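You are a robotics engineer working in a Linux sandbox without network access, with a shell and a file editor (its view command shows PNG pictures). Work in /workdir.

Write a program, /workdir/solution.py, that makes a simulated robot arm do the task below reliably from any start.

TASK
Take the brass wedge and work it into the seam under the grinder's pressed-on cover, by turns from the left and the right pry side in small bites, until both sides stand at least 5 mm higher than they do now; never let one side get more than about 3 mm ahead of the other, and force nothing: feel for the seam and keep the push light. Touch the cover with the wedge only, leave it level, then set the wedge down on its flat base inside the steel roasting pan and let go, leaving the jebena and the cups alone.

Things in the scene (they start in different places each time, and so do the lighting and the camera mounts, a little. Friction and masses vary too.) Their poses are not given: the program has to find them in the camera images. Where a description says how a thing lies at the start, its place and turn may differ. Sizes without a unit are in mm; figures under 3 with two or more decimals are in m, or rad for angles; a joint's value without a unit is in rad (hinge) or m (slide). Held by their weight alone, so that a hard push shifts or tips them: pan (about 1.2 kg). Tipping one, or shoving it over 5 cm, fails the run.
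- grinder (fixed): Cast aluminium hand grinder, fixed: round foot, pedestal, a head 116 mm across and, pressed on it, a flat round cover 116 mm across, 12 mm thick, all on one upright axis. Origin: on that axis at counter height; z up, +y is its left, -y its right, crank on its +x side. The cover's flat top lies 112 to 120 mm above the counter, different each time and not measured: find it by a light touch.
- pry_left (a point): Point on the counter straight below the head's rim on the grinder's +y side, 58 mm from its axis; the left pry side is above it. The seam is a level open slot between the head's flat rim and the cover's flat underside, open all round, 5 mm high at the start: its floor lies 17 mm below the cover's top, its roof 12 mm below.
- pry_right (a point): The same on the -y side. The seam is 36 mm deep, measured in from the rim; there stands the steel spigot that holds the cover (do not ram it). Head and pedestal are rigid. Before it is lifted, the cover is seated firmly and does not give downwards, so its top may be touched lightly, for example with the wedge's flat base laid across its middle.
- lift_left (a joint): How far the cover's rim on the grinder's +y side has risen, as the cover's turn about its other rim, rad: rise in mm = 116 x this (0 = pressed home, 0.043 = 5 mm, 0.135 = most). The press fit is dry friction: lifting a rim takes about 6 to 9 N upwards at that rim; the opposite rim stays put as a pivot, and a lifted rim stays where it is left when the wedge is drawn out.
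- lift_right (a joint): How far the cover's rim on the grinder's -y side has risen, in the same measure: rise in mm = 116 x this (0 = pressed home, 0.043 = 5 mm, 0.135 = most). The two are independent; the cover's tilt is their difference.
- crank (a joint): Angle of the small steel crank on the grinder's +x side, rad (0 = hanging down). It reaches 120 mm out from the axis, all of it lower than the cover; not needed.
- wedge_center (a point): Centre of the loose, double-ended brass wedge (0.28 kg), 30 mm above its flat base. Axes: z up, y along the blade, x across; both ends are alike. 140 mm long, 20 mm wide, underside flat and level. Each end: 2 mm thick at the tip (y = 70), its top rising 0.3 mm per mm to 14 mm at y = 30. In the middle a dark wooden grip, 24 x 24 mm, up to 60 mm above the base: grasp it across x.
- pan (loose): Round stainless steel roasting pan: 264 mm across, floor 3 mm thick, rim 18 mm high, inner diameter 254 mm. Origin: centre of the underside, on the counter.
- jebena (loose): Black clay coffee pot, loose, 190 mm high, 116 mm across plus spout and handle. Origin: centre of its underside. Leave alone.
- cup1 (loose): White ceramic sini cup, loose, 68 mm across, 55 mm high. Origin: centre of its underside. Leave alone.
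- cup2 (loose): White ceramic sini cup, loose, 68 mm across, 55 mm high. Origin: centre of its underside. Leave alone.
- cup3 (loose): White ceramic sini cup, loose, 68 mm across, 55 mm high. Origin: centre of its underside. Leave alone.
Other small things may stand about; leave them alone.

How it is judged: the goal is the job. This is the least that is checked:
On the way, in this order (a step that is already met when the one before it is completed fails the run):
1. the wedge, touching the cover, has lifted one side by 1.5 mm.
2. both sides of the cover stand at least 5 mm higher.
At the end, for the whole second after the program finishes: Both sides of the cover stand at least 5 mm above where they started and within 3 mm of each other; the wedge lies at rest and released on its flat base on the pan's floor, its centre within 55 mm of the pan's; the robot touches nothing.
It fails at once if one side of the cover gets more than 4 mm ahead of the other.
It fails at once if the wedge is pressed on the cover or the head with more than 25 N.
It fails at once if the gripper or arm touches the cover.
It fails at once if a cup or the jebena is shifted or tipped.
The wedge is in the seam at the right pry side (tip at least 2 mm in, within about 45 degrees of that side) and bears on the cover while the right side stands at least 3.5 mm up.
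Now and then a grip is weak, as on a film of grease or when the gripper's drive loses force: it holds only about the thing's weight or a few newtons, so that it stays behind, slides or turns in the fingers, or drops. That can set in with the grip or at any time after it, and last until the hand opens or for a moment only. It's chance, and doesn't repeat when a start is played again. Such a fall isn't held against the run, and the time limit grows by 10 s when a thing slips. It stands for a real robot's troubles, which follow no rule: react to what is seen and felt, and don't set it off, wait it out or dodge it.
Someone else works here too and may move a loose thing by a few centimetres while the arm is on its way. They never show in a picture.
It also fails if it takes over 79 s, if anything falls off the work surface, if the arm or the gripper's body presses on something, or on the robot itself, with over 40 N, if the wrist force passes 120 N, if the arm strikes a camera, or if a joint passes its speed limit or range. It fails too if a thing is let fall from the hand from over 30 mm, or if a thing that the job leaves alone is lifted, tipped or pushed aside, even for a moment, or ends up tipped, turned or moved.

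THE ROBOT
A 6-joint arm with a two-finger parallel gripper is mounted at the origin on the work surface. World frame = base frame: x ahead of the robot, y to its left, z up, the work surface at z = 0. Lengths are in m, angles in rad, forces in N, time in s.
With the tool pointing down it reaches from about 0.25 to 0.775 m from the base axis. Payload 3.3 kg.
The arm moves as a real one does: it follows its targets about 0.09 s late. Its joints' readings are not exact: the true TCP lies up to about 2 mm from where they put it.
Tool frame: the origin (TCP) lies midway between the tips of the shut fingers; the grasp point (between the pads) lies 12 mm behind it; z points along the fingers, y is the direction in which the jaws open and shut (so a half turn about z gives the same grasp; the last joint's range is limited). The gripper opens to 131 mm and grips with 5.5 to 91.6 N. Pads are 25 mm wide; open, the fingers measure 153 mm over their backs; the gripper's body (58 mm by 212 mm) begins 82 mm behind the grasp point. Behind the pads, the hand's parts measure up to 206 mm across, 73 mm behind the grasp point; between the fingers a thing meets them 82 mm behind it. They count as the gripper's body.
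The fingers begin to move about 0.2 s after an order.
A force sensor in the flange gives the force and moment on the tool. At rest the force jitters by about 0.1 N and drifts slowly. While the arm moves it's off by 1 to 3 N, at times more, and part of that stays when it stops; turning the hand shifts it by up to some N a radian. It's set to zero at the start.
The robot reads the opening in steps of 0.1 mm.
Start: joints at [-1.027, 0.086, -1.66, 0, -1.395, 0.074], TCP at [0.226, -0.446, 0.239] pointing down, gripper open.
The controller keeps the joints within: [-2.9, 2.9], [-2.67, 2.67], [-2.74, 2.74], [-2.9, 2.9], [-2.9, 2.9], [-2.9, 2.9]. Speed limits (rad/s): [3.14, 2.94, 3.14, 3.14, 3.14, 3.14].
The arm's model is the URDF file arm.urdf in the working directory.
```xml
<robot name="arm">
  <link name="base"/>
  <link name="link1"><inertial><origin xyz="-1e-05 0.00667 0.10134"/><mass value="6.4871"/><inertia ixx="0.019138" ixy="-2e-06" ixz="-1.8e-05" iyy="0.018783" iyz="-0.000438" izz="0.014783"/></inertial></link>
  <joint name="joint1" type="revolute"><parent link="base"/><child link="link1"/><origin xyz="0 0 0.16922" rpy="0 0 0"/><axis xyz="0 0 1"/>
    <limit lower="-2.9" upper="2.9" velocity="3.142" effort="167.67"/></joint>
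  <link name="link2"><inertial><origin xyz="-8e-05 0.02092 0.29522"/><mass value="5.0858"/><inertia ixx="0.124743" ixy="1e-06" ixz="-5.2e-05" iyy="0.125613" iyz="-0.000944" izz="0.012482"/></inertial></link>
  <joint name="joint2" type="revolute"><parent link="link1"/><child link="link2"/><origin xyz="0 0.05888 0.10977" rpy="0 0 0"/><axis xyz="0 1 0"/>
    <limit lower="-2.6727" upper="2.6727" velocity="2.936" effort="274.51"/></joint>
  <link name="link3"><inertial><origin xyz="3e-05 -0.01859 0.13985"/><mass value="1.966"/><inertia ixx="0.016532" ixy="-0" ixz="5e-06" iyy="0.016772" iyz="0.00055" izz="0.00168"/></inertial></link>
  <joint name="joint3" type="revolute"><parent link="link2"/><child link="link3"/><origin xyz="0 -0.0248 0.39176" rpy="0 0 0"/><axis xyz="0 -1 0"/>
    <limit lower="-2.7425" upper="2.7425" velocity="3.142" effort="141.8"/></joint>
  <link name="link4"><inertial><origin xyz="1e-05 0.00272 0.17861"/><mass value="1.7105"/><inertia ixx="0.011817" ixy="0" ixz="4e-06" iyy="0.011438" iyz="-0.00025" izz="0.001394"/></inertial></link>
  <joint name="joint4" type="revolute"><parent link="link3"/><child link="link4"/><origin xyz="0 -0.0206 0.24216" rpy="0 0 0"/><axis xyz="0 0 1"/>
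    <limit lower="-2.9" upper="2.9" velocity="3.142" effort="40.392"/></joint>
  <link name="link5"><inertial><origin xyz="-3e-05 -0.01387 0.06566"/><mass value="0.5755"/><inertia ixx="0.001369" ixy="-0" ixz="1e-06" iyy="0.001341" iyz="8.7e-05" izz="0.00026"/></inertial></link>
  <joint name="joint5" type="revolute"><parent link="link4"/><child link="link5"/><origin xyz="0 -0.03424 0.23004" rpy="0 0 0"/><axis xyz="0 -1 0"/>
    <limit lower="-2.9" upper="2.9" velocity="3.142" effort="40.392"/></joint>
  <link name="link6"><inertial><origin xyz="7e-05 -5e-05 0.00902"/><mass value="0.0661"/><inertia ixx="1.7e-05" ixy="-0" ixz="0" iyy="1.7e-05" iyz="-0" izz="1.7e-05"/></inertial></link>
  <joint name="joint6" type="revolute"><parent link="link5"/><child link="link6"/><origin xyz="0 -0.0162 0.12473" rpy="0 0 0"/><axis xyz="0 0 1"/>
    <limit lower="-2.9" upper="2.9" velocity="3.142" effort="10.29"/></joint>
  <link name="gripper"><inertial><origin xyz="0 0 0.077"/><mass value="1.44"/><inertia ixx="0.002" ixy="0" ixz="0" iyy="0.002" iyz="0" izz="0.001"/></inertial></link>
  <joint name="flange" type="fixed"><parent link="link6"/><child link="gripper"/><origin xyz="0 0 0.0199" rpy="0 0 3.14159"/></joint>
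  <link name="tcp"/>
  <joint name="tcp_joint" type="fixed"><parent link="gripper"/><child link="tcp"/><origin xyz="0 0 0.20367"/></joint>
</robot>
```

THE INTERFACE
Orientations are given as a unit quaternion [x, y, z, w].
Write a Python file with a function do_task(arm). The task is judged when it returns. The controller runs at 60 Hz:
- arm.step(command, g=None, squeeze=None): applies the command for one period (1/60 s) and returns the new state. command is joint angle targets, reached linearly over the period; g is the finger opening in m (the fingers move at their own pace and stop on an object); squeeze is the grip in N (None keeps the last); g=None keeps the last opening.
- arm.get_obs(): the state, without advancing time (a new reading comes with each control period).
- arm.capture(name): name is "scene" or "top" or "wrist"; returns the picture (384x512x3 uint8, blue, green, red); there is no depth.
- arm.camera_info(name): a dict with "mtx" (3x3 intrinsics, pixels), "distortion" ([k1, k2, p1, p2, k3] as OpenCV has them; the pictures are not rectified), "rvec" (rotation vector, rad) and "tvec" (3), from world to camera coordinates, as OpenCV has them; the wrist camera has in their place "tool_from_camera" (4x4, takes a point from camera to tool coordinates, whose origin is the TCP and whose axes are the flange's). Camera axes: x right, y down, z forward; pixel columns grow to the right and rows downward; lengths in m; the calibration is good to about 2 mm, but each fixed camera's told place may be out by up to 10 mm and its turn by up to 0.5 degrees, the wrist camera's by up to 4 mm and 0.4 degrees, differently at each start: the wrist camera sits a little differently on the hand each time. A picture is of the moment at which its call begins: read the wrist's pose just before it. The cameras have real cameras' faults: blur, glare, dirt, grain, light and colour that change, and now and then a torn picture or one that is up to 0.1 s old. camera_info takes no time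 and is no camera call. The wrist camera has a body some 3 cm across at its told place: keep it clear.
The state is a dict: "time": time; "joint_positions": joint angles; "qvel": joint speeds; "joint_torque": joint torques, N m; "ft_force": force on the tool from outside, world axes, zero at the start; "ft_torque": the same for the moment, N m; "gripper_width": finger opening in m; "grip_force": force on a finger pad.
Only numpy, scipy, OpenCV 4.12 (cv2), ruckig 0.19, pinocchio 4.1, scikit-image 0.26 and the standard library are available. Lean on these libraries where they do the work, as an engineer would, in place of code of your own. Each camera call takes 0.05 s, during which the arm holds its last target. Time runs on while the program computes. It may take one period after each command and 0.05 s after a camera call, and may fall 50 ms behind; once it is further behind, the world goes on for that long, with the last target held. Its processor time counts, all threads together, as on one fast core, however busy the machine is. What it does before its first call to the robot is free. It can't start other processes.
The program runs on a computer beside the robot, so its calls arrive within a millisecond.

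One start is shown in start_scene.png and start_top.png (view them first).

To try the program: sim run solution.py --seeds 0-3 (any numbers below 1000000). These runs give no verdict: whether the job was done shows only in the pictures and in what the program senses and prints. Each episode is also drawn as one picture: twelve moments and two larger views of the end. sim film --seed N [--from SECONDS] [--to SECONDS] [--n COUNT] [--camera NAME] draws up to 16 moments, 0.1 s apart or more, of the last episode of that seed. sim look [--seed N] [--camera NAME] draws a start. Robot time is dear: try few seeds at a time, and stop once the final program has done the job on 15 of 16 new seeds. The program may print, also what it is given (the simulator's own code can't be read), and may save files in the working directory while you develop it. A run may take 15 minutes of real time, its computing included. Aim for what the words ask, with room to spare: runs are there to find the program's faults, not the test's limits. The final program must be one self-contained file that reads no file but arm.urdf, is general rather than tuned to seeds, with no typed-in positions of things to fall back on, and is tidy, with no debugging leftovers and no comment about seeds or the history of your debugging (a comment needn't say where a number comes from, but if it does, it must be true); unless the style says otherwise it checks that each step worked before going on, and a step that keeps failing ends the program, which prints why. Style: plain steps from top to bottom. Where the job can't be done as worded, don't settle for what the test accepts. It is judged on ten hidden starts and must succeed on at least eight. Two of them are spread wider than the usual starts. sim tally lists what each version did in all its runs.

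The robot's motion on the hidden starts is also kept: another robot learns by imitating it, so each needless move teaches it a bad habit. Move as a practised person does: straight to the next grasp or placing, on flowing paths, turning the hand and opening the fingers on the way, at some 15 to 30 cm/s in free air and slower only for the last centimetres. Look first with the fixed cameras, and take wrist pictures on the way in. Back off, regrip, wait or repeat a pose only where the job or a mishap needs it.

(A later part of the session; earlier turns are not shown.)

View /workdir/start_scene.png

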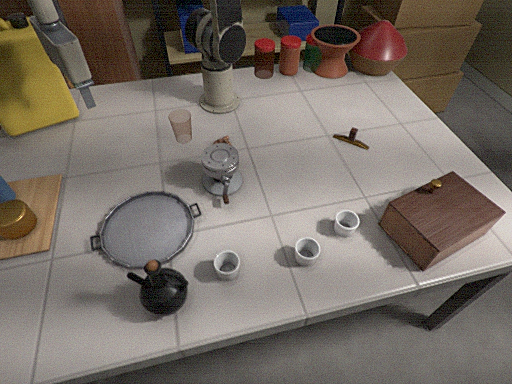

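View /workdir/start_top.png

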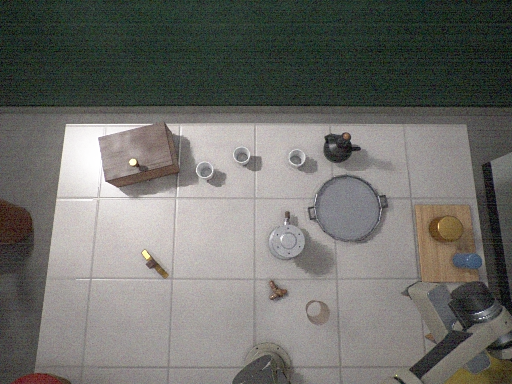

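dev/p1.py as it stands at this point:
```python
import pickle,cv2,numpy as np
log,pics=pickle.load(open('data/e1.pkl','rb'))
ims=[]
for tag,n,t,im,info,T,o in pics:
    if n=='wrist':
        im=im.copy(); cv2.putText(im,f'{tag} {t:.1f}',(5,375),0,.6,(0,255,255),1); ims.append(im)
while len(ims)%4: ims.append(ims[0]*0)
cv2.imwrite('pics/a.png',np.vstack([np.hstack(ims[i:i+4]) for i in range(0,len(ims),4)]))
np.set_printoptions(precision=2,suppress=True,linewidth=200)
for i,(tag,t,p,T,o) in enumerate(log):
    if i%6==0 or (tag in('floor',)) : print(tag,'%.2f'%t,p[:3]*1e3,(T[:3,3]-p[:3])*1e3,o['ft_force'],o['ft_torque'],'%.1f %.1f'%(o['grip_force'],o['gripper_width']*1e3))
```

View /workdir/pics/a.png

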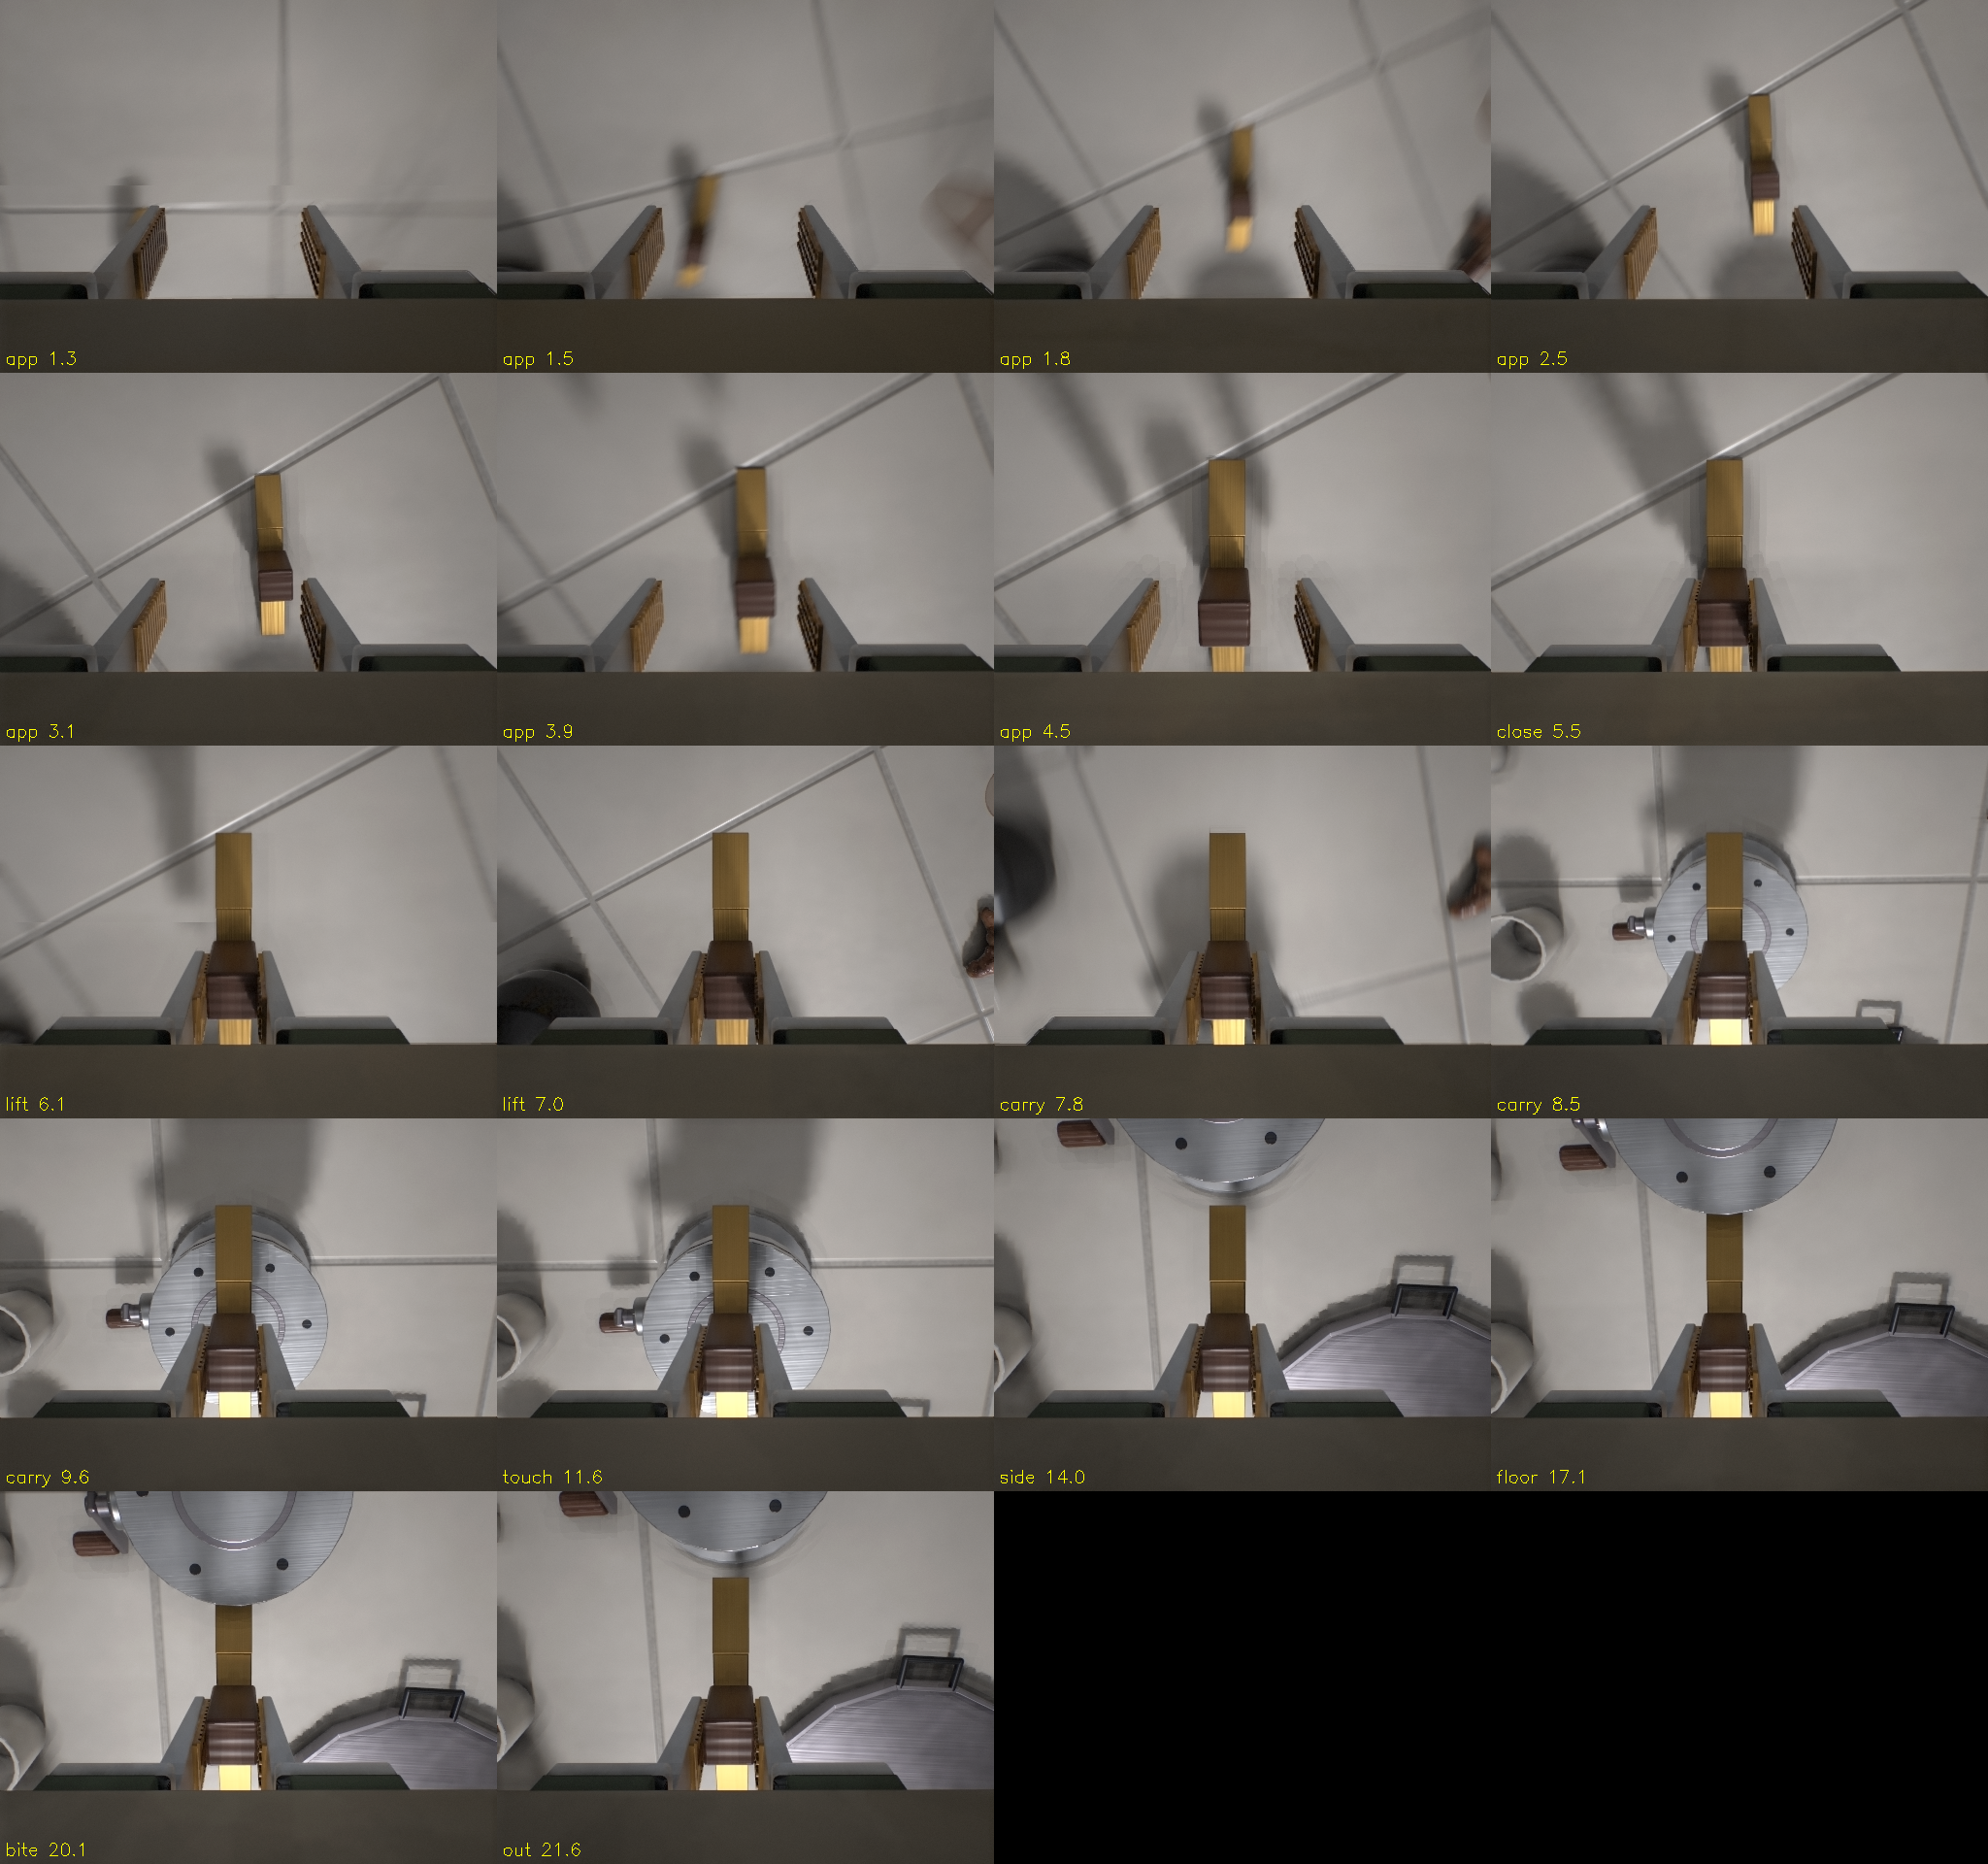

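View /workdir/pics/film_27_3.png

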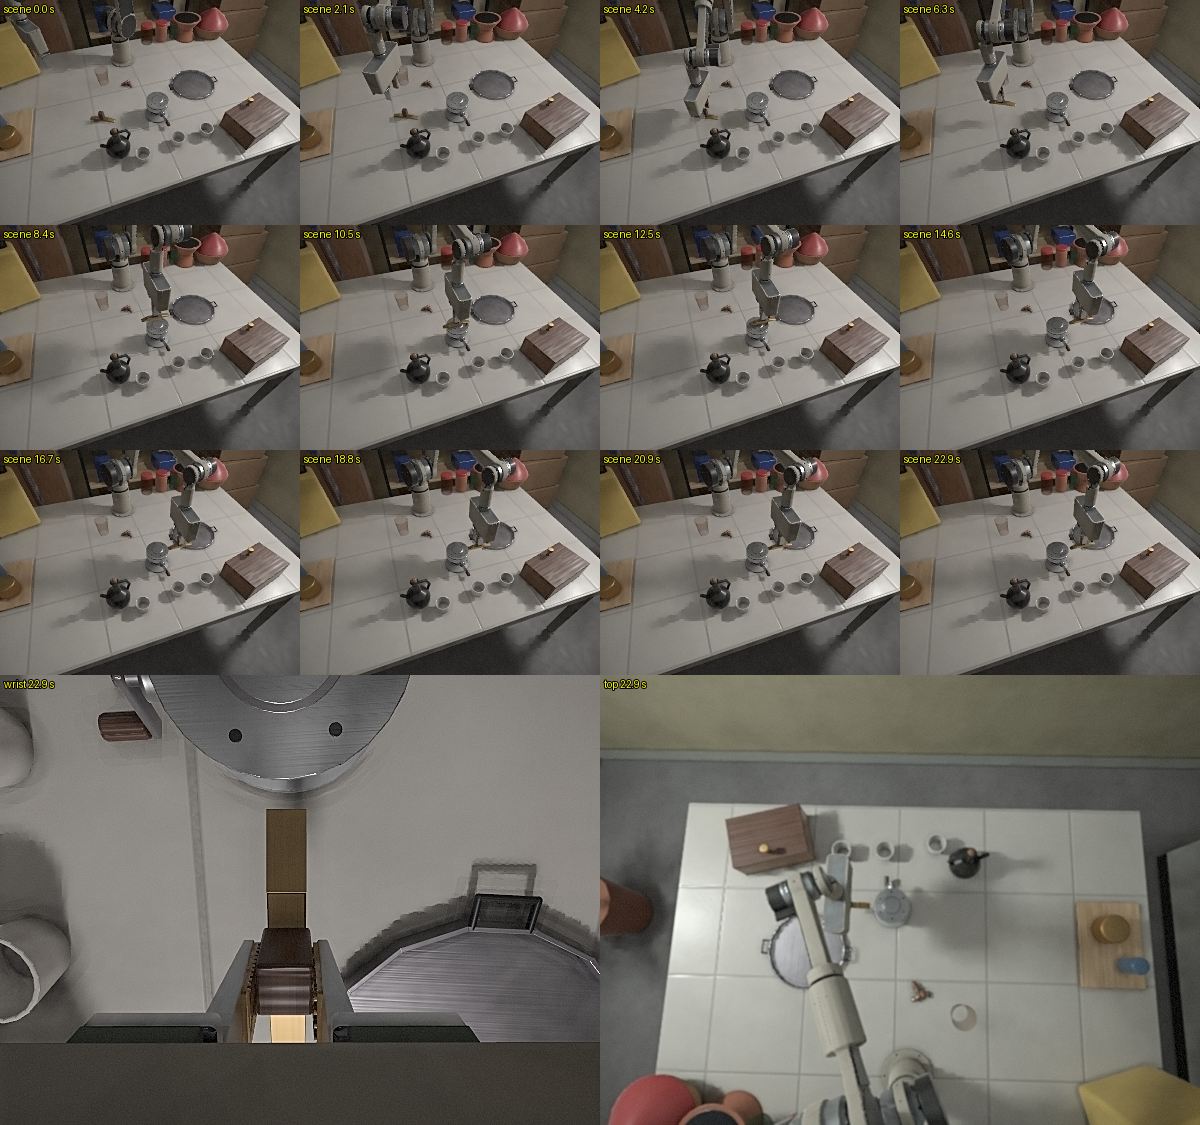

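```bash
cd /workdir; cat > dev/p2.py <<'E'
import pickle,cv2,numpy as np
exec(open('dev/mot.py').read())
log,pics=pickle.load(open('data/e1.pkl','rb'))
q=log[0][4]['joint_positions'].copy(); Q=[]
for l in log: q=ik(l[2],q); Q.append(q)
Q=np.array(Q); M=np.array([l[4]['joint_positions'] for l in log]); t=np.array([l[1] for l in log]); tau=np.array([l[4]['joint_torque'] for l in log]); V=np.array([l[4]['qvel'] for l in log])
G=np.array([pin.computeGeneralizedGravity(model,data,m).copy() for m in M])
Qd=np.array([np.interp(t-0.085,t,Q[:,j]) for j in range(6)]).T
def plot(series,t,t0,t1,H=200,W=1900):
    rows=[]
    for name,ys in series:
        im=np.full((H,W,3),255,np.uint8); m=(t>=t0)&(t<=t1)
        lo=min(y[m].min() for y in ys); hi=max(y[m].max() for y in ys)
        for s in range(int(t0),int(t1)+1):
            x=int((s-t0)/(t1-t0)*W); cv2.line(im,(x,0),(x,H),(220,220,220)); cv2.putText(im,str(s),(x,H-3),0,.4,(0,0,0))
        y0=int(H-5-(0-lo)/(hi-lo)*(H-10)); cv2.line(im,(0,y0),(W,y0),(200,200,200))
        for y,c in zip(ys,[(0,0,255),(0,160,0),(255,0,0),(0,0,0)]):
            cv2.polylines(im,[np.c_[(t[m]-t0)/(t1-t0)*W,H-5-(y[m]-lo)/(hi-lo)*(H-10)].astype(np.int32)],False,c,1,cv2.LINE_AA)
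        cv2.putText(im,f'{name} [{lo:.2f},{hi:.2f}]',(3,14),0,.5,(0,0,0)); cv2.line(im,(0,H-1),(W,H-1),(0,0,0)); rows.append(im)
    return np.vstack(rows)
S=[]
for j in (0,1,2,4):
    S+= [(f'j{j+1} err mrad (red), clip vel (green)',[(Qd-M)[:,j]*1e3,np.clip(np.gradient(Qd[:,j],t)*30,-2,2),np.clip(np.gradient(M[:,j],t)*30,-2,2)]),(f'tau-G',[(tau-G)[:,j]])]
cv2.imwrite('pics/a.png',plot(S,t,5,21.6))
E
python dev/p2.py
```

View /workdir/pics/a.png

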